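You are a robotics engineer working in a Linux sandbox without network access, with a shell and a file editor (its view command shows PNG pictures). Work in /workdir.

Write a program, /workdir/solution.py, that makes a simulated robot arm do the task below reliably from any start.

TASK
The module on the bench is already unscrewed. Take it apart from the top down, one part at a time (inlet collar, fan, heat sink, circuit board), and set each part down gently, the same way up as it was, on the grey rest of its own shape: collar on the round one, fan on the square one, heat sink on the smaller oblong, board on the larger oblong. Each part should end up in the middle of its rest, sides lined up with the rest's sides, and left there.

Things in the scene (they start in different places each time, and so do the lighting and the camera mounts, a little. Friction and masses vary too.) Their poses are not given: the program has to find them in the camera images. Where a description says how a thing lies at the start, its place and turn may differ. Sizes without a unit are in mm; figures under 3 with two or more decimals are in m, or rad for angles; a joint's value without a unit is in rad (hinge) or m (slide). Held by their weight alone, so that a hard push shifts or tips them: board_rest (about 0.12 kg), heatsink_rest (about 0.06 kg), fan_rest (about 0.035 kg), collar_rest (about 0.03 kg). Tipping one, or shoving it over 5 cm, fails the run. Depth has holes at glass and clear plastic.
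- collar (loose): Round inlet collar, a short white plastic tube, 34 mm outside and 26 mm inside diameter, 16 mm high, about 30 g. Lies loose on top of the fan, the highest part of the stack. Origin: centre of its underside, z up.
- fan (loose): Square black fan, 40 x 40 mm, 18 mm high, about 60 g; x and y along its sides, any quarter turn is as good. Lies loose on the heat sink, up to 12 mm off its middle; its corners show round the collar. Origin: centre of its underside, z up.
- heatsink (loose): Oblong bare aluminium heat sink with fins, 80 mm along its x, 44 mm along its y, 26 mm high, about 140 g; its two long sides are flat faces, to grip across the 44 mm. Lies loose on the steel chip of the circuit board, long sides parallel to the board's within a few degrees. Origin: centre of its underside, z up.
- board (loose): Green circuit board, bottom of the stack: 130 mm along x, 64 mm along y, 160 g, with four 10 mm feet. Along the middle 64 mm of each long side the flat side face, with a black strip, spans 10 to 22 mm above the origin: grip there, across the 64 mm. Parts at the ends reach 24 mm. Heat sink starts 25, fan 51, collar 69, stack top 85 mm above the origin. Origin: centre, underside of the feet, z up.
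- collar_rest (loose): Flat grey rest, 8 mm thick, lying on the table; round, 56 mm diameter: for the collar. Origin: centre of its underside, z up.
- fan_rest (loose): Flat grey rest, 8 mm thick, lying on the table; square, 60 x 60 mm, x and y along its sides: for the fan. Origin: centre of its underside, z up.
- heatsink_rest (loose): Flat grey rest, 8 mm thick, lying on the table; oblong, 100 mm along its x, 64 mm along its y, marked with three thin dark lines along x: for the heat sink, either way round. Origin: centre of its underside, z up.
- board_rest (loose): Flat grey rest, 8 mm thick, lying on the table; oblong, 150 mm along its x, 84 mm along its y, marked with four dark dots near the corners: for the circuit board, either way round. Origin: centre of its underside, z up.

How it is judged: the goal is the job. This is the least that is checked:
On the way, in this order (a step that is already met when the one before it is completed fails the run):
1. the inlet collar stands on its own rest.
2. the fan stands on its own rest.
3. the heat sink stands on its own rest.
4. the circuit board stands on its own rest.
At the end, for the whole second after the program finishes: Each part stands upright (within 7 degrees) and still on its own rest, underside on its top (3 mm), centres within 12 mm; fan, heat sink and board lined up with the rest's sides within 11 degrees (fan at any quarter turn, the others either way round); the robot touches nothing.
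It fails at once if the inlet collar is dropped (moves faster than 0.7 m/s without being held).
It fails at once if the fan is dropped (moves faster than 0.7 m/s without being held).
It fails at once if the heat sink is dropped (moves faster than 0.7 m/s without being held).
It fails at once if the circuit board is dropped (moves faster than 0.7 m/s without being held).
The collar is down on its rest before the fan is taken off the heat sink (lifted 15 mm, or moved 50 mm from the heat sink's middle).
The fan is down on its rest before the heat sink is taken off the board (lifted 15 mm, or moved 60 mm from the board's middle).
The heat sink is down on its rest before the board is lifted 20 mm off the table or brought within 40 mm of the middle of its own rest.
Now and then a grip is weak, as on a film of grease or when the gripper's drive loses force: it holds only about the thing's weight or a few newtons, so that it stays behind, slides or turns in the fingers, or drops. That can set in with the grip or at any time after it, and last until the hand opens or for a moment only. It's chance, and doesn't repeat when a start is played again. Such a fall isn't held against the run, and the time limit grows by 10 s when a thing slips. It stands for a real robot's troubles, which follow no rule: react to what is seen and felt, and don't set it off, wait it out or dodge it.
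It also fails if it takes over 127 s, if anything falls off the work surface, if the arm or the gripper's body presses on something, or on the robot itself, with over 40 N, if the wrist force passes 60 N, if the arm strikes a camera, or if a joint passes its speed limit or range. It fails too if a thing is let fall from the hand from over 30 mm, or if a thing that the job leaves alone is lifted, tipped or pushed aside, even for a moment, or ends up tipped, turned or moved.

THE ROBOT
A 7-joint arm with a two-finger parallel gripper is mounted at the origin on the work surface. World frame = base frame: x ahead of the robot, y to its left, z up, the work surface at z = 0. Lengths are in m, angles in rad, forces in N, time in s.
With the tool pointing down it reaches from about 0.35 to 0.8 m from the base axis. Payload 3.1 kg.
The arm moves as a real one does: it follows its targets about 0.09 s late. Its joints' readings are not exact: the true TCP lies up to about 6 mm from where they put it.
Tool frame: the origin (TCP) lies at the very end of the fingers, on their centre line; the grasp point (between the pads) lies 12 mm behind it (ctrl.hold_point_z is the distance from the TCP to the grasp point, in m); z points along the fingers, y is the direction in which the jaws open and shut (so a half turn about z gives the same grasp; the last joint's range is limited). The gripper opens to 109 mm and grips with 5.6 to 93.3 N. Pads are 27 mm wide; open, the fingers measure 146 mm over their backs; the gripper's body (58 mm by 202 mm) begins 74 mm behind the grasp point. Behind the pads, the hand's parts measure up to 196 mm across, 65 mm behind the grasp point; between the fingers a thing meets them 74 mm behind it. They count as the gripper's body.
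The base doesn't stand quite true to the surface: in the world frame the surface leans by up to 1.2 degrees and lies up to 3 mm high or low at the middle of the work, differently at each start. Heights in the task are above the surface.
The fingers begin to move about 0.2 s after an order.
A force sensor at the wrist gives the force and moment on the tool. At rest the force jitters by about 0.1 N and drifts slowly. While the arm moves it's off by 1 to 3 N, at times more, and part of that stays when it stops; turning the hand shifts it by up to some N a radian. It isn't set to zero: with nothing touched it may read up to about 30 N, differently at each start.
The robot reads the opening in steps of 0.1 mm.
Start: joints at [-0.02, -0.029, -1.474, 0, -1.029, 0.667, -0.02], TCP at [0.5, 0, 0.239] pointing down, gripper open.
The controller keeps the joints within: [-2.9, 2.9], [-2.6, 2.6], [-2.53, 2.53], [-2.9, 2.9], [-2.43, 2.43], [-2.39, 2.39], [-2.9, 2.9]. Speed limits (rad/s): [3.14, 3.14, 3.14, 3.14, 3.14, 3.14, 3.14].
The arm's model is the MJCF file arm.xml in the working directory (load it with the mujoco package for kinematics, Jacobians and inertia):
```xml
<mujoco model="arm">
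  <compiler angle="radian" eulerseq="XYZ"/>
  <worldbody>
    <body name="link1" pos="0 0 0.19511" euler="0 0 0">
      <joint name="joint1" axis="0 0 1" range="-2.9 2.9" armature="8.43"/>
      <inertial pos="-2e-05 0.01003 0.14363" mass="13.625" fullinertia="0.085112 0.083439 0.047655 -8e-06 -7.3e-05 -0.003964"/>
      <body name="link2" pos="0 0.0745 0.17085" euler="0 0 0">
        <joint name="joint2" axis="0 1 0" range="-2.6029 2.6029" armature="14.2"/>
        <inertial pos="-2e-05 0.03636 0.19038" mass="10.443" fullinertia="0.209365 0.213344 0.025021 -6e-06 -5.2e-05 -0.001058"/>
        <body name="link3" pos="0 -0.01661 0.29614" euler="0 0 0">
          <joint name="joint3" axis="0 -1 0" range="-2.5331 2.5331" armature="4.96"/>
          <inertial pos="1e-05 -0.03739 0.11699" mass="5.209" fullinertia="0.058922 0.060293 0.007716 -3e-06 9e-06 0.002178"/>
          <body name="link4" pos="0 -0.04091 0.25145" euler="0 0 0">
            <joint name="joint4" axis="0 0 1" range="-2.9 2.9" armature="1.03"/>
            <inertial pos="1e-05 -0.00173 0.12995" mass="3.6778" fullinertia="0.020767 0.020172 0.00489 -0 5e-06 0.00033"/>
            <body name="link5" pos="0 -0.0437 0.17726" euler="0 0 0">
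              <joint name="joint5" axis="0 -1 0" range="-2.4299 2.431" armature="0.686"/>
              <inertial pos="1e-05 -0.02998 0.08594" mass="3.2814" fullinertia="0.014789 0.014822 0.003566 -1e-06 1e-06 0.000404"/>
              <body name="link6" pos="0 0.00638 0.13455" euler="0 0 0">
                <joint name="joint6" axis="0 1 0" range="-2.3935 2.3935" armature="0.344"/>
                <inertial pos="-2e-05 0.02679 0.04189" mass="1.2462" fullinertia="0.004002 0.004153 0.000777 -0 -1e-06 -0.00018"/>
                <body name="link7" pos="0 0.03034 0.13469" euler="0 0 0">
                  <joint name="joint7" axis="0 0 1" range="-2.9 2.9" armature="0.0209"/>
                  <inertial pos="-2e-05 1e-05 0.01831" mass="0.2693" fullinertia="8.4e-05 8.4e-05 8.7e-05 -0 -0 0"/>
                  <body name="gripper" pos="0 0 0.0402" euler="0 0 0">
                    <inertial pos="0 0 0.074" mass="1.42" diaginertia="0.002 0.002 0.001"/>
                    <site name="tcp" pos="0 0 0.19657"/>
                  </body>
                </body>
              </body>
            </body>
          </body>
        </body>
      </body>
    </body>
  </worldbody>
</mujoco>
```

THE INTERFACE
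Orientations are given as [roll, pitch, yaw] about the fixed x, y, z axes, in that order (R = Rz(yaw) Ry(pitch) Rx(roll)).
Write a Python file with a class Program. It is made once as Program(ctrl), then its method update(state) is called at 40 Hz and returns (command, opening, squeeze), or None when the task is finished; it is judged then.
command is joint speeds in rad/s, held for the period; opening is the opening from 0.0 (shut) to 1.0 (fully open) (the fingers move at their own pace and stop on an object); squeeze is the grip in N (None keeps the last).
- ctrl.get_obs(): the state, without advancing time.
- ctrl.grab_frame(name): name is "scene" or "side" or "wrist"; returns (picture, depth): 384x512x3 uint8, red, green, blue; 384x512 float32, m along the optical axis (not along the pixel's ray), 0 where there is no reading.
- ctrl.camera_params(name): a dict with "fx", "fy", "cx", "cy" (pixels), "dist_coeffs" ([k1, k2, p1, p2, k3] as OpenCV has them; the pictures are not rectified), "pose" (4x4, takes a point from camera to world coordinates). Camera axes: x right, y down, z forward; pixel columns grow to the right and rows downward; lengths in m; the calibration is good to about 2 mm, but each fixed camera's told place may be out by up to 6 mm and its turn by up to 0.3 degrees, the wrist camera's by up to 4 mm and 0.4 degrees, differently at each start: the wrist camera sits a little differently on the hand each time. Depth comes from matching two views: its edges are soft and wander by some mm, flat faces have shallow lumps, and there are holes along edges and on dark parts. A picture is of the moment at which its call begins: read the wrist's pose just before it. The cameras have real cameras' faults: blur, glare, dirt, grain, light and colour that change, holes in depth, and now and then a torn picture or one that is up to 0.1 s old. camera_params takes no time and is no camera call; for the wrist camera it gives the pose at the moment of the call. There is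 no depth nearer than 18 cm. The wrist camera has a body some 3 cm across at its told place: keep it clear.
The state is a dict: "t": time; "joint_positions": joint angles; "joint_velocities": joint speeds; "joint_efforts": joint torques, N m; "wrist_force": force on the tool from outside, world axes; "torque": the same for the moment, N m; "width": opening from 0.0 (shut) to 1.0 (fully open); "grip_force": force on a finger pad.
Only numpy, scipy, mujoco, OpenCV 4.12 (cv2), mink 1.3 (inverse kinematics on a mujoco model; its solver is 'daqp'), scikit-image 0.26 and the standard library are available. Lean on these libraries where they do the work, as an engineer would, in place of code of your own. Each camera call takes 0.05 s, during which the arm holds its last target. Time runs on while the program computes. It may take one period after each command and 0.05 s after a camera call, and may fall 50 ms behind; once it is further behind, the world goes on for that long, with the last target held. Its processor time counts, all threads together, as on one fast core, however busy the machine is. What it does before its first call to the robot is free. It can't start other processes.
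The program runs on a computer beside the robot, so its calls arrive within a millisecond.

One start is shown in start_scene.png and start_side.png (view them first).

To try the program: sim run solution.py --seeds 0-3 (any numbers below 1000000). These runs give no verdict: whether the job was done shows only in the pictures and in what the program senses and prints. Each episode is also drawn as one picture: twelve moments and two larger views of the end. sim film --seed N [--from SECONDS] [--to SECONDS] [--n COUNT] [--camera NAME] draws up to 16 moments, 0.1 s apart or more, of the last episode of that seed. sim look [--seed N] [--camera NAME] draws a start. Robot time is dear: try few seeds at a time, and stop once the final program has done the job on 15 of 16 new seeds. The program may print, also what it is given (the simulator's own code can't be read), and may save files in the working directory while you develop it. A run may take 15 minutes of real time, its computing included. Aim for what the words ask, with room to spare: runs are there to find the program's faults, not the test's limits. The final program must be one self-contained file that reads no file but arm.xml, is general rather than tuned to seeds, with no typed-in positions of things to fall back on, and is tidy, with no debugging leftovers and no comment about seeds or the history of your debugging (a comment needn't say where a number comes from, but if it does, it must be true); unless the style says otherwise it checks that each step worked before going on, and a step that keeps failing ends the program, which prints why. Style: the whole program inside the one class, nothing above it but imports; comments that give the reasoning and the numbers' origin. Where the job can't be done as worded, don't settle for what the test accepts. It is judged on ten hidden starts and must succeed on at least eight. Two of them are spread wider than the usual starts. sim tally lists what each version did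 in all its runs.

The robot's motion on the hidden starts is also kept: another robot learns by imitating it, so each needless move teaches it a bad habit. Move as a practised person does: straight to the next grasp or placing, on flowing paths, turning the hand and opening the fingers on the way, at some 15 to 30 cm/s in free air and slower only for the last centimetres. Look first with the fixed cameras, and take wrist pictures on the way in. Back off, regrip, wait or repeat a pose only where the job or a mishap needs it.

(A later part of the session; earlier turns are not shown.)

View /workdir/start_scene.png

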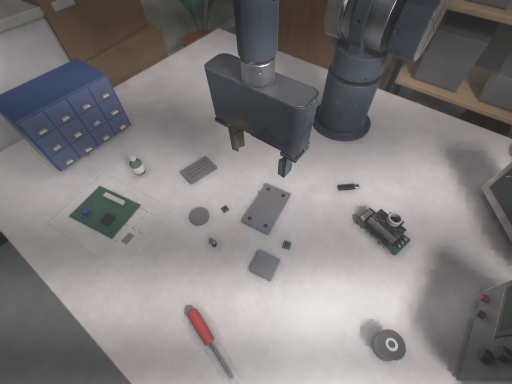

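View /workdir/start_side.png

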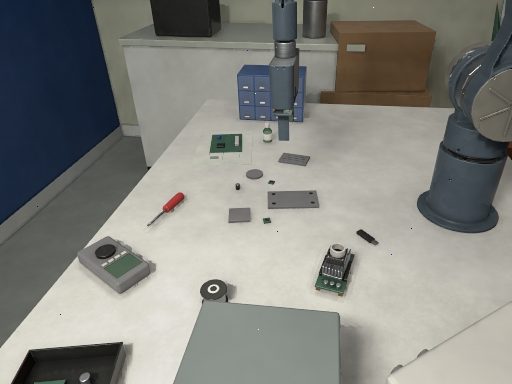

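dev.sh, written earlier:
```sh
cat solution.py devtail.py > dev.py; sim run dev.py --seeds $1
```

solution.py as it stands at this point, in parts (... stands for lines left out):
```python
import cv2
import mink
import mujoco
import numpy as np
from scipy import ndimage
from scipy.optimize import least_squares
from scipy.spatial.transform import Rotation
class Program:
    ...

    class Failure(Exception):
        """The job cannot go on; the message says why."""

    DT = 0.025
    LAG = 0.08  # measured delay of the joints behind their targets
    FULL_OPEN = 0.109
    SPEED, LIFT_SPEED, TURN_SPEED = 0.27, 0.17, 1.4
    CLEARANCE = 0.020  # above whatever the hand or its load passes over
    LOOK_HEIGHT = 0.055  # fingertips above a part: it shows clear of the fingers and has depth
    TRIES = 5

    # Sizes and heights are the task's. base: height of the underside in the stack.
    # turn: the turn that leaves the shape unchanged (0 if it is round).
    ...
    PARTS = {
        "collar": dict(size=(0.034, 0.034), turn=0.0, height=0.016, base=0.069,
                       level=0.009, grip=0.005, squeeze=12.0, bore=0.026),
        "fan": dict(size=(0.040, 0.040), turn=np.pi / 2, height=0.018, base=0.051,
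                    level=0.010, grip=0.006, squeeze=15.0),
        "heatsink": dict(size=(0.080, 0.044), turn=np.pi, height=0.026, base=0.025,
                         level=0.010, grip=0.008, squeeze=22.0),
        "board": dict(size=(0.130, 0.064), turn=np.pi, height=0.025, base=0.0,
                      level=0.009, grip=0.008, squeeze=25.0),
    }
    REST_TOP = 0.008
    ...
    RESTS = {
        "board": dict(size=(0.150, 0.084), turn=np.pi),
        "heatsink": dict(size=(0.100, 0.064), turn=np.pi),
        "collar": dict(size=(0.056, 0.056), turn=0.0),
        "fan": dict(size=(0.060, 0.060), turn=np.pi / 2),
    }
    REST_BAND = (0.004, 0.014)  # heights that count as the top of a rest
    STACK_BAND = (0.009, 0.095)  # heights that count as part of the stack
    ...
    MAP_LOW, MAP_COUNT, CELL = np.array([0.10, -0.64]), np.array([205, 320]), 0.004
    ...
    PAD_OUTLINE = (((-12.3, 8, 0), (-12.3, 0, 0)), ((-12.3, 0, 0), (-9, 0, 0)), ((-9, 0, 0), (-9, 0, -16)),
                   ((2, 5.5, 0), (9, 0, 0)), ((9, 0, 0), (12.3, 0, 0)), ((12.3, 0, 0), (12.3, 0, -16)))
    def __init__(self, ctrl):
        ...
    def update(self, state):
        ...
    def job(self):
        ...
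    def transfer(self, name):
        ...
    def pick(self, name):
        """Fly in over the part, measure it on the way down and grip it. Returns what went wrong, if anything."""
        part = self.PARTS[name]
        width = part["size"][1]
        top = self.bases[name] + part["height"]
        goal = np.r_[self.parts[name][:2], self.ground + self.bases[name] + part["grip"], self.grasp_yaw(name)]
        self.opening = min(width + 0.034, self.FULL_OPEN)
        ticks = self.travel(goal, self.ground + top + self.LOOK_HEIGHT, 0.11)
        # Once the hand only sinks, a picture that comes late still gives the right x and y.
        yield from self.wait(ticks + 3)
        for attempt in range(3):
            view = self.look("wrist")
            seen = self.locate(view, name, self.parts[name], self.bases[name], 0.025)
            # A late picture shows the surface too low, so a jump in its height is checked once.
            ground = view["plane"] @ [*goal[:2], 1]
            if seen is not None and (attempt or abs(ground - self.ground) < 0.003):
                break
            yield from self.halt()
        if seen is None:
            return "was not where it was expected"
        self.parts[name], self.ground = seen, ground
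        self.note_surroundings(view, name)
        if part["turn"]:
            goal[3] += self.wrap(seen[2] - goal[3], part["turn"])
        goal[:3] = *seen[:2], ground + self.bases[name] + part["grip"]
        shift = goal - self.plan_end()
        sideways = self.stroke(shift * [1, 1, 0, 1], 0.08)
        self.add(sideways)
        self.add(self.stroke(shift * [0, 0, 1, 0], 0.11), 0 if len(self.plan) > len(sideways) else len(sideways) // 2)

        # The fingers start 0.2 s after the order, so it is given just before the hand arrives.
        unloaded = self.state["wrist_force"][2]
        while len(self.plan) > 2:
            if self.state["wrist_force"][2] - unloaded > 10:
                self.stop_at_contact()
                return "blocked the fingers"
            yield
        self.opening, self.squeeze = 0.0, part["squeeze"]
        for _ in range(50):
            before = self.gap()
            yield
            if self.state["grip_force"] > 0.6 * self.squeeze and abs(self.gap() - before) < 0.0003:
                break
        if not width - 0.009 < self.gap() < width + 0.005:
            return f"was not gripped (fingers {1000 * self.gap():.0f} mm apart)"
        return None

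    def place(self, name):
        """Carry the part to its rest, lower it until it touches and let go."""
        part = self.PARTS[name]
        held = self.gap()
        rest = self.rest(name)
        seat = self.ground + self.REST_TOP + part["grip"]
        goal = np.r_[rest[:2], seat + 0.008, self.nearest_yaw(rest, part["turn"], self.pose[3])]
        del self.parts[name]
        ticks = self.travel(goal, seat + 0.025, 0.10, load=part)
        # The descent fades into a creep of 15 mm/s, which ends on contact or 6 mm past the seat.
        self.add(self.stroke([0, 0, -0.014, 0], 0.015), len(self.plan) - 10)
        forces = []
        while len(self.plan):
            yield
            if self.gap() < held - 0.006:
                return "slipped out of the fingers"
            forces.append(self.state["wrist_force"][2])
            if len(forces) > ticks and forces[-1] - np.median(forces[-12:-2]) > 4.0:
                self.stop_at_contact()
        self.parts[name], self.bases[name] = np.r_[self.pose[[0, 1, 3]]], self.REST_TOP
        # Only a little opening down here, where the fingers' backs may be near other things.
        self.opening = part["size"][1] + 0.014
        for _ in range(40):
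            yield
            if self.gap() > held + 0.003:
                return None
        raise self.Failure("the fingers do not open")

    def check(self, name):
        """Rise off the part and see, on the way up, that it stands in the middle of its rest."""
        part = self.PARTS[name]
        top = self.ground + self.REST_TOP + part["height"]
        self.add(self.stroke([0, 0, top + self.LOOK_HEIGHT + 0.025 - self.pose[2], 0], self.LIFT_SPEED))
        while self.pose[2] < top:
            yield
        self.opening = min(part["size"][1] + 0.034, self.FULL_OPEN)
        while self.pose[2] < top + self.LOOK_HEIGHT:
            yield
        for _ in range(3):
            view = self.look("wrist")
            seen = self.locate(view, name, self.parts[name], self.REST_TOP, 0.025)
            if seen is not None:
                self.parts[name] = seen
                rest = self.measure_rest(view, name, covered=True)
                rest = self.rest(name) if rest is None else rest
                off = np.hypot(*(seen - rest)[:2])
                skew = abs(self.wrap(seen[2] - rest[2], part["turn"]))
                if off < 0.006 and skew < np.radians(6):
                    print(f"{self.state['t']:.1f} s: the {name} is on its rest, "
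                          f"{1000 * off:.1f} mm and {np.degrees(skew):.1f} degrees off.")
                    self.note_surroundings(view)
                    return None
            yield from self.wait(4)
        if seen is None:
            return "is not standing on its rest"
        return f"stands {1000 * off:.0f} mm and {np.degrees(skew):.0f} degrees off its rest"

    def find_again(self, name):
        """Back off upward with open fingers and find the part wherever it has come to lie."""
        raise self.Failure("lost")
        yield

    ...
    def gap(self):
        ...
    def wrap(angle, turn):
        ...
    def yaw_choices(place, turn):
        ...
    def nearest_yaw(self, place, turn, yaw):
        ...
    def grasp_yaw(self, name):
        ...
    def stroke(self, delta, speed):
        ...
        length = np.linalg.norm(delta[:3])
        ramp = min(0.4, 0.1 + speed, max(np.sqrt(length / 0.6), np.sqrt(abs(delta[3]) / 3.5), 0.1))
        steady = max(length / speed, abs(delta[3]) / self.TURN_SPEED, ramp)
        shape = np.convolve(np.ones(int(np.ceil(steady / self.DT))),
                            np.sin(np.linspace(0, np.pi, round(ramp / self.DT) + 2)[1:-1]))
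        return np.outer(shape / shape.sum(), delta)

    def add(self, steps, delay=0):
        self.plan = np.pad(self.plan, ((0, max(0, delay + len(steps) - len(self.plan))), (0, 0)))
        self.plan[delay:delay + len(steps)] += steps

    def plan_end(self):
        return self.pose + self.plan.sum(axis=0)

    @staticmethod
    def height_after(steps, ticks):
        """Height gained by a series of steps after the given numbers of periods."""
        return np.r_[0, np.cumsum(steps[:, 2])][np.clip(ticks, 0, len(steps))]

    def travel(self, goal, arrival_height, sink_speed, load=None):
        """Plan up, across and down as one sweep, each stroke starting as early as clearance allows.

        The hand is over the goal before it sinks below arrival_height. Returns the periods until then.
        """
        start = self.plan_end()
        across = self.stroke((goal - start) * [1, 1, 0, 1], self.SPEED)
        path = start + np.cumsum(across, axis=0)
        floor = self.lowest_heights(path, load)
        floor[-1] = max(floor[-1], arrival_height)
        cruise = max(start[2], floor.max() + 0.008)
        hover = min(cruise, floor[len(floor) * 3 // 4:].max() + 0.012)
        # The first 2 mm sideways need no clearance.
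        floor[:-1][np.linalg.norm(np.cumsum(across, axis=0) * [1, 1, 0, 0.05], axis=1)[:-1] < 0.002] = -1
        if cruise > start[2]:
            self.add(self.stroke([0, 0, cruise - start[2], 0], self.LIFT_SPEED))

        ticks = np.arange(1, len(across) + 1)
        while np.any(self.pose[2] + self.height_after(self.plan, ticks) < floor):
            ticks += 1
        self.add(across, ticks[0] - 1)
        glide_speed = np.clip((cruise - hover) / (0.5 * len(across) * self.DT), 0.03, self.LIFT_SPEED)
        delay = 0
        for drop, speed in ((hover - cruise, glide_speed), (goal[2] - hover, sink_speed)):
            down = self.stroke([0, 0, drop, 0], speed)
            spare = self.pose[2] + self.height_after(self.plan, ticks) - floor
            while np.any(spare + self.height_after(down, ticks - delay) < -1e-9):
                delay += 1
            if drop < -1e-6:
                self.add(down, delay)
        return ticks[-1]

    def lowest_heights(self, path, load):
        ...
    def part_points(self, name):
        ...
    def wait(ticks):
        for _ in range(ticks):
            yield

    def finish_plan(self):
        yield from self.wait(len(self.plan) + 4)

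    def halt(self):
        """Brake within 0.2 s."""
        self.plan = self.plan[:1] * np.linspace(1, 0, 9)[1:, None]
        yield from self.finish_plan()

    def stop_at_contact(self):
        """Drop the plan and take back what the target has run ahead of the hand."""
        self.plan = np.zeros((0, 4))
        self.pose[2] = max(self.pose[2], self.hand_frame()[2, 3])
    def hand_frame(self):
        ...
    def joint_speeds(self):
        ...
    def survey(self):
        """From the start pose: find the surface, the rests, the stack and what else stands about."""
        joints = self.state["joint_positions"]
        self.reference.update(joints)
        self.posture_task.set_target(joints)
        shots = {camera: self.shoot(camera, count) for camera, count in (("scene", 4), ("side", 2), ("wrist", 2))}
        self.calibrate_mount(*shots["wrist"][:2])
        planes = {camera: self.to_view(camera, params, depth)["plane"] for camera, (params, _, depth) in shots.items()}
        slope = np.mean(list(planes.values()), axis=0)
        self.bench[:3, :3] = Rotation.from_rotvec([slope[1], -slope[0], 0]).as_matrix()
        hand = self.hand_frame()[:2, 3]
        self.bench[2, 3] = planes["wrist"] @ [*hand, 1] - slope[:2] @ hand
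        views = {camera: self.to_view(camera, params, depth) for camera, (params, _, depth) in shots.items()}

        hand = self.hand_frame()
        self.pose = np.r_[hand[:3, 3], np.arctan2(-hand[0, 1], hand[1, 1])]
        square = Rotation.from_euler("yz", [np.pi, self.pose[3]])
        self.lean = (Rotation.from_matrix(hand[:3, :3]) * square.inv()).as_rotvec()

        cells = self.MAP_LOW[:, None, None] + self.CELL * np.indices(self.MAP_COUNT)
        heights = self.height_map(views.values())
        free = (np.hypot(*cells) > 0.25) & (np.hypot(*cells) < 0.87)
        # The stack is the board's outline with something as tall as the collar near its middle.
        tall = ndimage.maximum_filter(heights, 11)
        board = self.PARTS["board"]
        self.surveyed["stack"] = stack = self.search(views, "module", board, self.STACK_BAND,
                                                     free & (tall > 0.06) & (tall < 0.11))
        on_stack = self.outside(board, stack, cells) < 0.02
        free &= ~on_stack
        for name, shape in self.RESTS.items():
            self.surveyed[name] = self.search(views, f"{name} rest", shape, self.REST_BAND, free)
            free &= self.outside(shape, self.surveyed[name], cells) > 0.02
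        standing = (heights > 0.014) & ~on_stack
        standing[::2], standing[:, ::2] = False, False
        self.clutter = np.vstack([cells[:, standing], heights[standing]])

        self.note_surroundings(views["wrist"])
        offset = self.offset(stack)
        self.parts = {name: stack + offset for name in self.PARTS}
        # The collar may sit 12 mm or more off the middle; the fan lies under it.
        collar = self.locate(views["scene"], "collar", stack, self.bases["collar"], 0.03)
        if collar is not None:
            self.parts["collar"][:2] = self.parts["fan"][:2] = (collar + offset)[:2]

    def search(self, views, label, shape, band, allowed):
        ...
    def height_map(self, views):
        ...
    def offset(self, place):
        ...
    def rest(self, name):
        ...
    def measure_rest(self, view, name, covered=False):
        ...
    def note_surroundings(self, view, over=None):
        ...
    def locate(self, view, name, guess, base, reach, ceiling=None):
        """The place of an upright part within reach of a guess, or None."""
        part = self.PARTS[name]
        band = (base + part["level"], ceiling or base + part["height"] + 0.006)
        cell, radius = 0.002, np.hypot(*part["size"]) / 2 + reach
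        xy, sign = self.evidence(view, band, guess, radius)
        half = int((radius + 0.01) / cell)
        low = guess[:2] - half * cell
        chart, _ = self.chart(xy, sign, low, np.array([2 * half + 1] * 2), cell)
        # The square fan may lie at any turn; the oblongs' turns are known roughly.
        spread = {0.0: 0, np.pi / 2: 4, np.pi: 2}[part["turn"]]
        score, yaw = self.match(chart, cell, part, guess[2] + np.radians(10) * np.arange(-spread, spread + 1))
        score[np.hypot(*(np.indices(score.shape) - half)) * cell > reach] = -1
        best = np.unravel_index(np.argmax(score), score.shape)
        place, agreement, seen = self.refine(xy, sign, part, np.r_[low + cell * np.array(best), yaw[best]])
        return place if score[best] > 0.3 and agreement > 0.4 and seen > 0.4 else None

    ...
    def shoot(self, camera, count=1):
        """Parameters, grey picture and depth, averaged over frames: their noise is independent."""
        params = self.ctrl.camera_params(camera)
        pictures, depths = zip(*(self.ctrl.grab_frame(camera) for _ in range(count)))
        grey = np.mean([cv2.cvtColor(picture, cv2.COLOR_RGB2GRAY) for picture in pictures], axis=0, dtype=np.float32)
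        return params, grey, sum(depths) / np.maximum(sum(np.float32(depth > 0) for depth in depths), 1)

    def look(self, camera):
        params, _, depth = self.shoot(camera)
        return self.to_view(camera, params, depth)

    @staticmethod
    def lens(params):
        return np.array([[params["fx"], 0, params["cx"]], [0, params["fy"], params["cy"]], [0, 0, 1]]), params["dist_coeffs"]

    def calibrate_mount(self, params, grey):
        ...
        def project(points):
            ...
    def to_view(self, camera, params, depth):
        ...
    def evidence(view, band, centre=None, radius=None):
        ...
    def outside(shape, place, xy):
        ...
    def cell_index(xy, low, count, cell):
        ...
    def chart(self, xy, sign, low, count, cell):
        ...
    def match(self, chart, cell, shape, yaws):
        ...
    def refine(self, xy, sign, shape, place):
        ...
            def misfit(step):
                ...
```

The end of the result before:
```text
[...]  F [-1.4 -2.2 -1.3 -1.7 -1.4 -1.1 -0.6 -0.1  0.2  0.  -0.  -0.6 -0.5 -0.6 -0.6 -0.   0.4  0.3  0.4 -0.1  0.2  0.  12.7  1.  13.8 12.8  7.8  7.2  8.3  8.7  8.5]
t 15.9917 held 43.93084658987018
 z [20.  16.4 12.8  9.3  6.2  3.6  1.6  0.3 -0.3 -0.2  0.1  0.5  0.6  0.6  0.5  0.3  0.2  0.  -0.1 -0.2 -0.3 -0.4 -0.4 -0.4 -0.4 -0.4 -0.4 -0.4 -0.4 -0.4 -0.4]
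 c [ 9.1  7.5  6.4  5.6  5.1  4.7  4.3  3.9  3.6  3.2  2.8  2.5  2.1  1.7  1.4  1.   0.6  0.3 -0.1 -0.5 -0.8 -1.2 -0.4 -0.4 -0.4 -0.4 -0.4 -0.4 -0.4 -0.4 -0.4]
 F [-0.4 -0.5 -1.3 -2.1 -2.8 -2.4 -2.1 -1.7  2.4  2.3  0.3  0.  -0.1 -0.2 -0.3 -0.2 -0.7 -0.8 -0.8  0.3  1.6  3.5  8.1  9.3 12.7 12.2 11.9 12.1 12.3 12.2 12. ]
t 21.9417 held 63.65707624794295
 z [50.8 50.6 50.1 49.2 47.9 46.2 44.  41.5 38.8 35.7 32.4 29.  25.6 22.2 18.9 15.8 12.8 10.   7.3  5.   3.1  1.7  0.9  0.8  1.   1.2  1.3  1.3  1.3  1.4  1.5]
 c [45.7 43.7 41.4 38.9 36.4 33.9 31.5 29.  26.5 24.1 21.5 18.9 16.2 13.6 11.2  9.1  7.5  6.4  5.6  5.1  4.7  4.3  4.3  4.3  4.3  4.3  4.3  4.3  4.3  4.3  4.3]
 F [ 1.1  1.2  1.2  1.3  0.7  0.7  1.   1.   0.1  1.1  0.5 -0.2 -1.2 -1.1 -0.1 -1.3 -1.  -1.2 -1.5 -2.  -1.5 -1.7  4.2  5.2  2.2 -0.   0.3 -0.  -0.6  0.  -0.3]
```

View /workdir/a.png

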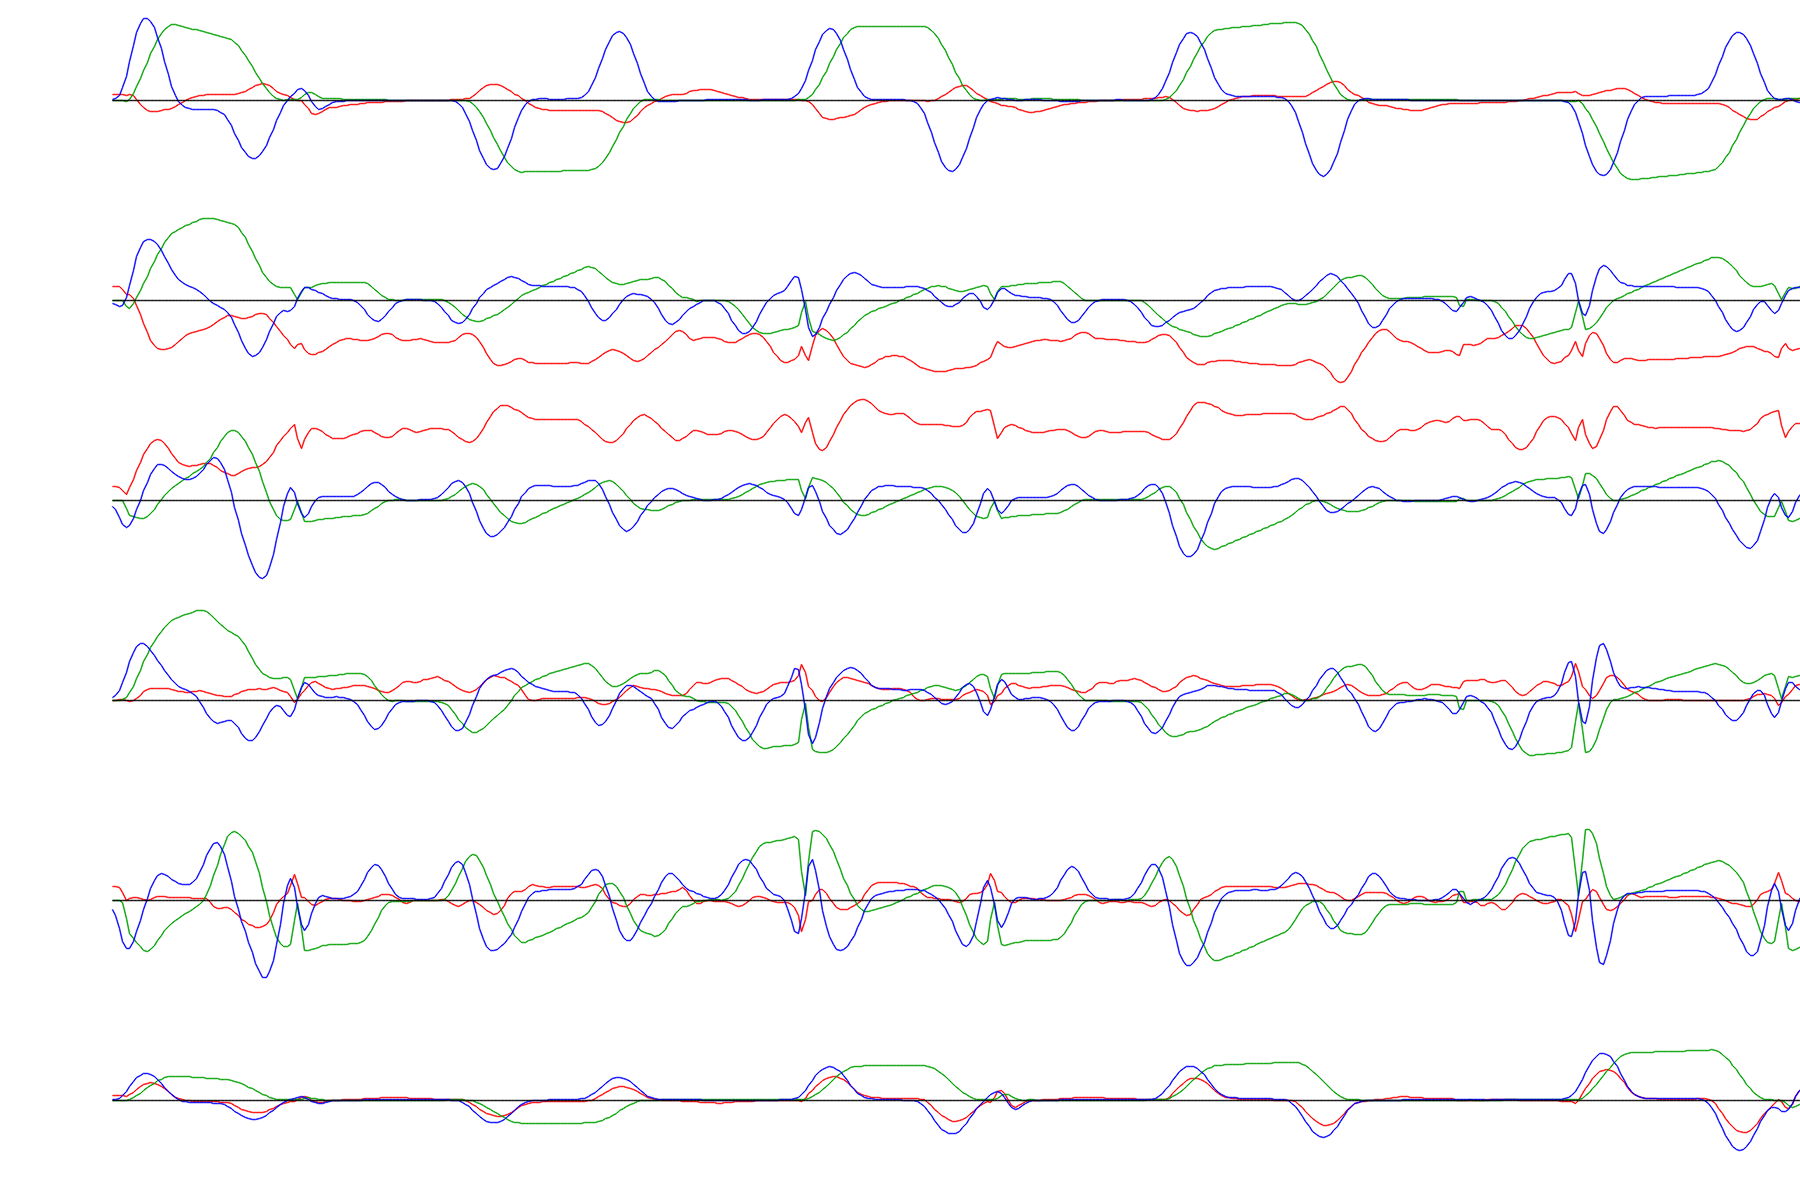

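```bash
cd /workdir; cat > fits.py <<'E'
import pickle,sys,numpy as np,cv2
from solution import Program
np.set_printoptions(precision=4,suppress=True,linewidth=200)
rows=[]
for n in sys.argv[1:]:
    d=pickle.load(open(f'logs/{int(n):03d}.pkl','rb'));P=Program(None);P.bench=d['bench'];P.mount=d['mount']
    o=P.refine;om=P.match;info={}
    def rf(xy,sg,sh,pl):
        r=o(xy,sg,sh,pl);info.update(r=r,xy=xy,sg=sg);return r
    def mt(*a):
        r=om(*a);info['s']=r[0].max();return r
    P.refine=rf;P.match=mt;tiles=[]
    for fi,name,guess,base,a,k,res in d['calls']:
        t,cam,par,im,dep=d['frames'][fi]
        if t==0:continue
        v=P.to_view(cam,par,dep);r=P.locate(v,name,guess,base,*a,**k);pl,ag,seen=info['r']
        print(n,f'{t:.1f}',cam,name,round(base,3),k,((pl-guess)*[1000,1000,57]).round(1),f"score {info['s']:.2f} agree {ag:.2f} seen {seen:.2f} ground {1000*v['plane']@[*pl[:2],1]:.1f}",'' if r is not None else 'REJECT')
        s=150/(np.hypot(*P.PARTS[name]['size'])+.03);T=np.full((150,150,3),128,np.uint8)
        u=np.int32((info['xy']-pl[:2,None])*s+75);ok=((u>=0)&(u<150)).all(0)
        T[u[0,ok],u[1,ok]]=(info['sg'][ok,None]*127+128)
        g=pl[:2,None,None]+(np.indices((150,150))-74.5)/s
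        T[abs(P.outside(P.PARTS[name],pl,g))<.5/s]=(0,0,255)
        tiles.append(np.vstack([T,cv2.resize(im[90:300,130:340,::-1],(150,150))]))
    tiles=(tiles+[tiles[0]*0]*13)[:13];rows.append(np.hstack(tiles))
cv2.imwrite('a.png',np.vstack(rows))
E
python fits.py 0 1
```

View /workdir/a.png

```text
0 1.6 wrist collar 0.069 {} [-0.5  0.8  0. ] score 0.73 agree 0.95 seen 1.00 ground 0.2 
0 1.6 wrist fan 0.051 {'ceiling': 0.095} [1.6 1.1 5. ] score 0.75 agree 0.90 seen 0.83 ground 0.2 
0 5.2 wrist collar 0.008 {} [-1.   0.1  0. ] score 0.77 agree 0.96 seen 1.00 ground 0.9 
0 6.4 wrist fan 0.051 {} [-0.2  0.   0.5] score 0.63 agree 0.82 seen 1.00 ground 0.2 
0 6.4 wrist heatsink 0.025 {'ceiling': 0.095} [4.  1.2 1.4] score 0.69 agree 0.88 seen 1.00 ground 0.2 
0 10.3 wrist fan 0.008 {} [ 0.3 -0.  -0.4] score 0.63 agree 0.84 seen 1.00 ground 13.7 
0 11.8 wrist heatsink 0.025 {} [-1.4  0.5 -0.5] score 0.67 agree 0.85 seen 1.00 ground 0.2 
0 11.8 wrist board 0.0 {'ceiling': 0.095} [-0.5 -0.6 -0.1] score 0.79 agree 0.98 seen 0.96 ground 0.2 
0 16.2 wrist heatsink 0.008 {} [ 0.  -0.5  0.3] score 0.70 agree 0.88 seen 1.00 ground 0.5 
0 17.8 wrist board 0.0 {} [-0.1  0.3  0.2] score 0.86 agree 0.98 seen 1.00 ground 0.2 
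0 22.4 wrist board 0.008 {} [ 1.2 -1.1  0.1] score 0.77 agree 0.98 seen 0.88 ground 0.9 
1 2.0 wrist collar 0.069 {} [-1.4  2.4  0. ] score 0.40 agree 0.95 seen 0.79 ground 0.1 
1 2.0 wrist fan 0.051 {'ceiling': 0.095} [-0.8  1.4  0.8] score 0.69 agree 0.93 seen 0.79 ground 0.1 
1 5.6 wrist collar 0.008 {} [-0.8  1.2  0. ] score 0.66 agree 0.97 seen 0.96 ground 0.9 
1 7.0 wrist fan 0.051 {} [-0.2  0.1 -0.7] score 0.57 agree 0.79 seen 1.00 ground 0.2 
1 7.0 wrist heatsink 0.025 {'ceiling': 0.095} [-0.4  3.2 -0.5] score 0.67 agree 0.92 seen 1.00 ground 0.1 
1 11.1 wrist fan 0.008 {} [-0.2 -0.2  0.3] score 0.65 agree 0.82 seen 1.00 ground 5.7 
1 12.6 wrist heatsink 0.025 {} [-1.5  0.2  0.9] score 0.41 agree 0.81 seen 0.92 ground 0.1 
1 12.6 wrist board 0.0 {'ceiling': 0.095} [ 0.7 -0.2 -0.1] score 0.66 agree 0.98 seen 0.92 ground 0.2 
1 16.6 wrist heatsink 0.008 {} [-0.3  0.3 -0.7] score 0.66 agree 0.87 seen 0.92 ground -0.3 
1 18.5 wrist board 0.0 {} [-0.8 -0.5 -0. ] score 0.77 agree 0.97 seen 1.00 ground 0.2 
1 22.5 wrist board 0.008 {} [-2.1  1.1  0.2] score 0.79 agree 0.98 seen 0.92 ground 0.1
```

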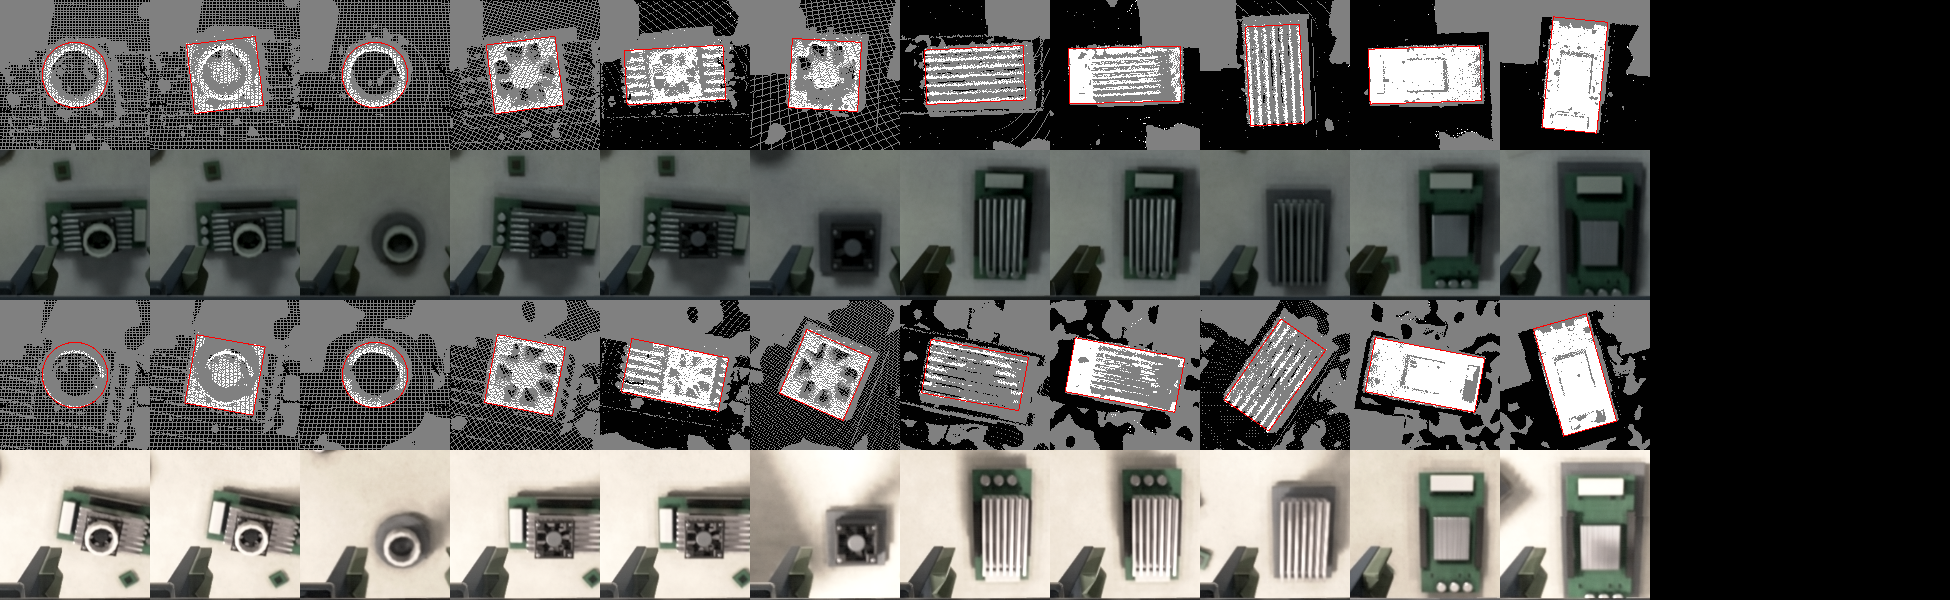

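```bash
cd /workdir; cat > ed.py <<'E'
import re
s=open('solution.py').read()
def rep(a,b):
    global s
    assert s.count(a)==1,(s.count(a),a)
    s=s.replace(a,b)
rep('''        yield from self.wait(ticks + 3)
        for attempt in range(3):
            view = self.look("wrist")
''','''        yield from self.wait(ticks + 2)
        for attempt in range(4):
            view = yield from self.glance()
''')
rep('''            if seen is not None and (attempt or abs(ground - self.ground) < 0.003):
                break
            yield from self.halt()
''','''            if seen is not None and (attempt > 1 or abs(ground - self.ground) < 0.003):
                break
            if attempt:
                yield from self.halt()
''')
rep("# A late picture shows the surface too low, so a jump in its height is checked once.","# A late picture shows the surface too low: a jump in its height is believed only at a standstill.")
rep('''        self.add(self.stroke(shift * [0, 0, 1, 0], 0.11), 0 if len(self.plan) > len(sideways) else len(sideways) // 2)
''','''        self.add(self.landing(shift[2]) if shift[2] < -0.01 else self.stroke(shift * [0, 0, 1, 0], 0.08))
''')
rep("self.LOOK_HEIGHT, 0.11)","self.LOOK_HEIGHT)")
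rep("while len(self.plan) > 2:","while len(self.plan) > 7:")
rep("seat + 0.008, self.nearest","seat + 0.006, self.nearest")
rep("seat + 0.025, 0.10, load","seat + 0.025, load")
rep("self.add(self.stroke([0, 0, -0.014, 0], 0.015), len(self.plan) - 10)","self.add(self.stroke([0, 0, -0.012, 0], 0.015), len(self.plan) - 10)")
rep('''        for _ in range(3):
            view = self.look("wrist")
''','''        for _ in range(3):
            view = yield from self.glance()
''')
rep("while self.pose[2] < top + self.LOOK_HEIGHT:","while self.pose[2] < top + self.LOOK_HEIGHT - 0.008:")
rep('''        raise self.Failure("lost")
        yield
''','''        part = self.PARTS[name]
        self.parts.pop(name, None)
        lost_at = self.hand_frame()[:2, 3]
        self.opening = max(self.opening, self.gap() + 0.014)
        if self.state["grip_force"] > 1:
            yield from self.wait(14)
        self.brake()
        self.add(self.stroke([0, 0, max(0, 0.15 - self.plan_end()[2]), 0], self.LIFT_SPEED))
        self.add(self.stroke(np.r_[lost_at - self.plan_end()[:2], 0, 0], 0.1), 8)
        yield from self.wait(12)
        self.opening = self.FULL_OPEN
        yield from self.finish_plan()
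        for camera in ("wrist", "scene", "side"):
            params, _, depth = self.shoot(camera, 2)
            found = self.find_stray(self.to_view(camera, params, depth), name)
            if found:
                self.parts[name], top = found
                self.bases[name] = max(0, top - part["height"])
                print(camera, found)
                return
        raise self.Failure(f"the {name} cannot be found")

    def find_stray(self, view, name):
        """The largest patch that stands above everything known: its place and top height, or None."""
        part = self.PARTS[name]
        points = view["points"][:, (view["points"][2] > 0.013) & (view["points"][2] < 0.11)]
        index, keep = self.cell_index(points[:2], self.MAP_LOW, self.MAP_COUNT, self.CELL)
        points = points[:, keep]
        new = points[2] > self.background.ravel()[index] + 0.005
        for other, place in self.parts.items():
            new &= ((self.outside(self.PARTS[other], place, points) > 0.005)
                    | (points[2] > self.bases[other] + self.PARTS[other]["height"] + 0.006))
        points, index = points[:, new], index[new]
        taken = np.bincount(index, minlength=self.MAP_COUNT.prod()).reshape(self.MAP_COUNT) > 0
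        taken = ndimage.binary_opening(ndimage.binary_fill_holes(ndimage.binary_closing(taken, np.ones((3, 3)))), np.ones((3, 3)))
        labels, count = ndimage.label(taken)
        areas = np.bincount(labels.ravel(), minlength=2)[1:] * self.CELL ** 2
        if areas.max() < 0.3 * np.prod(part["size"]):
            return None
        points = points[:, labels.ravel()[index] == np.argmax(areas) + 1]
        centre, sides, angle = cv2.minAreaRect(points[:2].T.copy())
        print(sides, np.percentile(points[2], [10, 50, 90, 98]))
        return np.r_[centre, np.radians(angle + 90 * (sides[1] > sides[0]))], np.percentile(points[2], 95)
''')
rep('''    def add(self, steps''','''    def landing(self, drop):
        """Steps of a descent whose speed fades out over 0.4 s: braked harder, the arm overshoots by 4 mm."""
        steps = self.stroke([0, 0, drop, 0], 0.13)
        fade = np.exp(-np.arange(16) * self.DT / 0.13)
        return np.outer(np.convolve(steps[:, 2], fade / fade.sum()), [0, 0, 1, 0])

    def add(self, steps''')
rep("arrival_height, sink_speed, load","arrival_height, load")
rep('''        for drop, speed in ((hover - cruise, glide_speed), (goal[2] - hover, sink_speed)):
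            down = self.stroke([0, 0, drop, 0], speed)
''','''        for down in (self.stroke([0, 0, hover - cruise, 0], glide_speed), self.landing(goal[2] - hover)):
''')
rep("            if drop < -1e-6:\n                self.add(down, delay)","            self.add(down, delay)")
rep("floor[len(floor) * 3 // 4:].max() + 0.012","floor[len(floor) * 3 // 4:].max() + 0.02")
rep("cruise = max(start[2], floor.max() + 0.008)","cruise = max(start[2], floor.max() + 0.010)")
rep('''    def halt(self):
        """Brake within 0.2 s."""
        self.plan = self.plan[:1] * np.linspace(1, 0, 9)[1:, None]
''','''    def brake(self):
        """Replace the plan by a stop within 0.2 s."""
        self.plan = self.plan[:1] * np.linspace(1, 0, 9)[1:, None]

    def halt(self):
        self.brake()
''')
rep('''    def look(self, camera):
        params, _, depth = self.shoot(camera)
        return self.to_view(camera, params, depth)
''','''    def glance(self):
        """A wrist picture on the move.

        The call holds the arm's target for two periods; a double step before and after keeps the hand flowing.
        """
        self.merge_steps()
        yield
        params, _, depth = self.shoot("wrist")
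        self.merge_steps()
        return self.to_view("wrist", params, depth)

    def merge_steps(self):
        self.plan = np.vstack([self.plan[:2].sum(axis=0), self.plan[2:]])
''')
rep("        standing = (heights > 0.014) & ~on_stack\n","        self.background = ndimage.maximum_filter(heights * ~on_stack, 3)\n        standing = (heights > 0.014) & ~on_stack\n")
rep("score[best] > 0.3 and agreement > 0.4 and seen > 0.4","score[best] > 0.2 and agreement > 0.55 and seen > 0.4")
rep("0.27, 0.17, 1.4","0.26, 0.17, 1.6")
open('solution.py','w').write(s)
E
python ed.py; sh dev.sh 2-7
```

```text
seed 2: ran (28.3 s, 0.38 s of it while the program computed)
  peaks (forces smoothed over 0.04 s; joint_speed as a share of its limit): {'wrist_N': 15.81, 'joint_speed': 0.33}
  printed:
    /workdir/logs/002.pkl
    6.8 s: the collar is on its rest, 1.8 mm and 0.0 degrees off.
    12.8 s: the fan is on its rest, 0.8 mm and 1.5 degrees off.
    19.8 s: the heatsink is on its rest, 1.1 mm and 1.3 degrees off.
    26.6 s: the board is on its rest, 0.5 mm and 0.3 degrees off.
    All four parts stand on their rests.
seed 3: ran (30.76 s, 0.43 s of it while the program computed)
  peaks (forces smoothed over 0.04 s; joint_speed as a share of its limit): {'wrist_N': 10.07, 'joint_speed': 0.55}
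  printed:
    /workdir/logs/003.pkl
    3.4 s: the collar slipped out of the fingers.
    (0.03815951570868492, 0.033728230744600296) [0.07763432 0.08390896 0.08523994 0.08589245]
    wrist (array([ 0.40526772, -0.17707112,  0.00654074]), np.float32(0.08552846))
    9.4 s: the collar is on its rest, 3.1 mm and 0.0 degrees off.
    16.5 s: the fan is on its rest, 2.7 mm and 0.1 degrees off.
    23.0 s: the heatsink is on its rest, 2.8 mm and 0.6 degrees off.
    29.0 s: the board is on its rest, 0.7 mm and 0.7 degrees off.
    All four parts stand on their rests.
seed 4: ran (29.18 s, 0.38 s of it while the program computed)
  peaks (forces smoothed over 0.04 s; joint_speed as a share of its limit): {'wrist_N': 11.34, 'joint_speed': 0.49}
  printed:
    /workdir/logs/004.pkl
    7.1 s: the collar is on its rest, 0.0 mm and 0.0 degrees off.
    13.1 s: the fan is on its rest, 1.3 mm and 0.6 degrees off.
    20.6 s: the heatsink is on its rest, 3.4 mm and 1.0 degrees off.
    27.5 s: the board is on its rest, 0.3 mm and 0.3 degrees off.
    All four parts stand on their rests.
seed 5: ran (25.87 s, 0.37 s of it while the program computed)
  peaks (forces smoothed over 0.04 s; joint_speed as a share of its limit): {'wrist_N': 8.97, 'joint_speed': 0.58}
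  printed:
    /workdir/logs/005.pkl
    5.8 s: the collar is on its rest, 2.5 mm and 0.0 degrees off.
    11.5 s: the fan is on its rest, 3.4 mm and 0.8 degrees off.
    17.5 s: the heatsink is on its rest, 1.3 mm and 0.1 degrees off.
    24.2 s: the board is on its rest, 3.3 mm and 0.8 degrees off.
    All four parts stand on their rests.
seed 6: ran (24.67 s, 0.37 s of it while the program computed)
  peaks (forces smoothed over 0.04 s; joint_speed as a share of its limit): {'wrist_N': 12.26, 'joint_speed': 0.27}
  printed:
    /workdir/logs/006.pkl
    5.2 s: the collar is on its rest, 3.0 mm and 0.0 degrees off.
    10.5 s: the fan is on its rest, 1.1 mm and 1.2 degrees off.
    16.5 s: the heatsink is on its rest, 1.7 mm and 0.6 degrees off.
    23.0 s: the board is on its rest, 1.9 mm and 0.1 degrees off.
    All four parts stand on their rests.
seed 7: ran (23.77 s, 0.42 s of it while the program computed)
  peaks (forces smoothed over 0.04 s; joint_speed as a share of its limit): {'wrist_N': 9.09, 'joint_speed': 0.33}
  printed:
    /workdir/logs/007.pkl
    5.9 s: the collar is on its rest, 1.0 mm and 0.0 degrees off.
    11.4 s: the fan is on its rest, 2.0 mm and 1.4 degrees off.
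    16.4 s: the heatsink is on its rest, 1.6 mm and 0.1 degrees off.
    22.1 s: the board is on its rest, 2.1 mm and 1.1 degrees off.
    All four parts stand on their rests.
seed 2 drawn, picture: /workdir/pics/film_17_2.png
seed 3 drawn, picture: /workdir/pics/film_17_3.png
seed 4 drawn, picture: /workdir/pics/film_17_4.png
seed 5 drawn, picture: /workdir/pics/film_17_5.png
seed 6 drawn, picture: /workdir/pics/film_17_6.png
seed 7 drawn, picture: /workdir/pics/film_17_7.png
6 run
```

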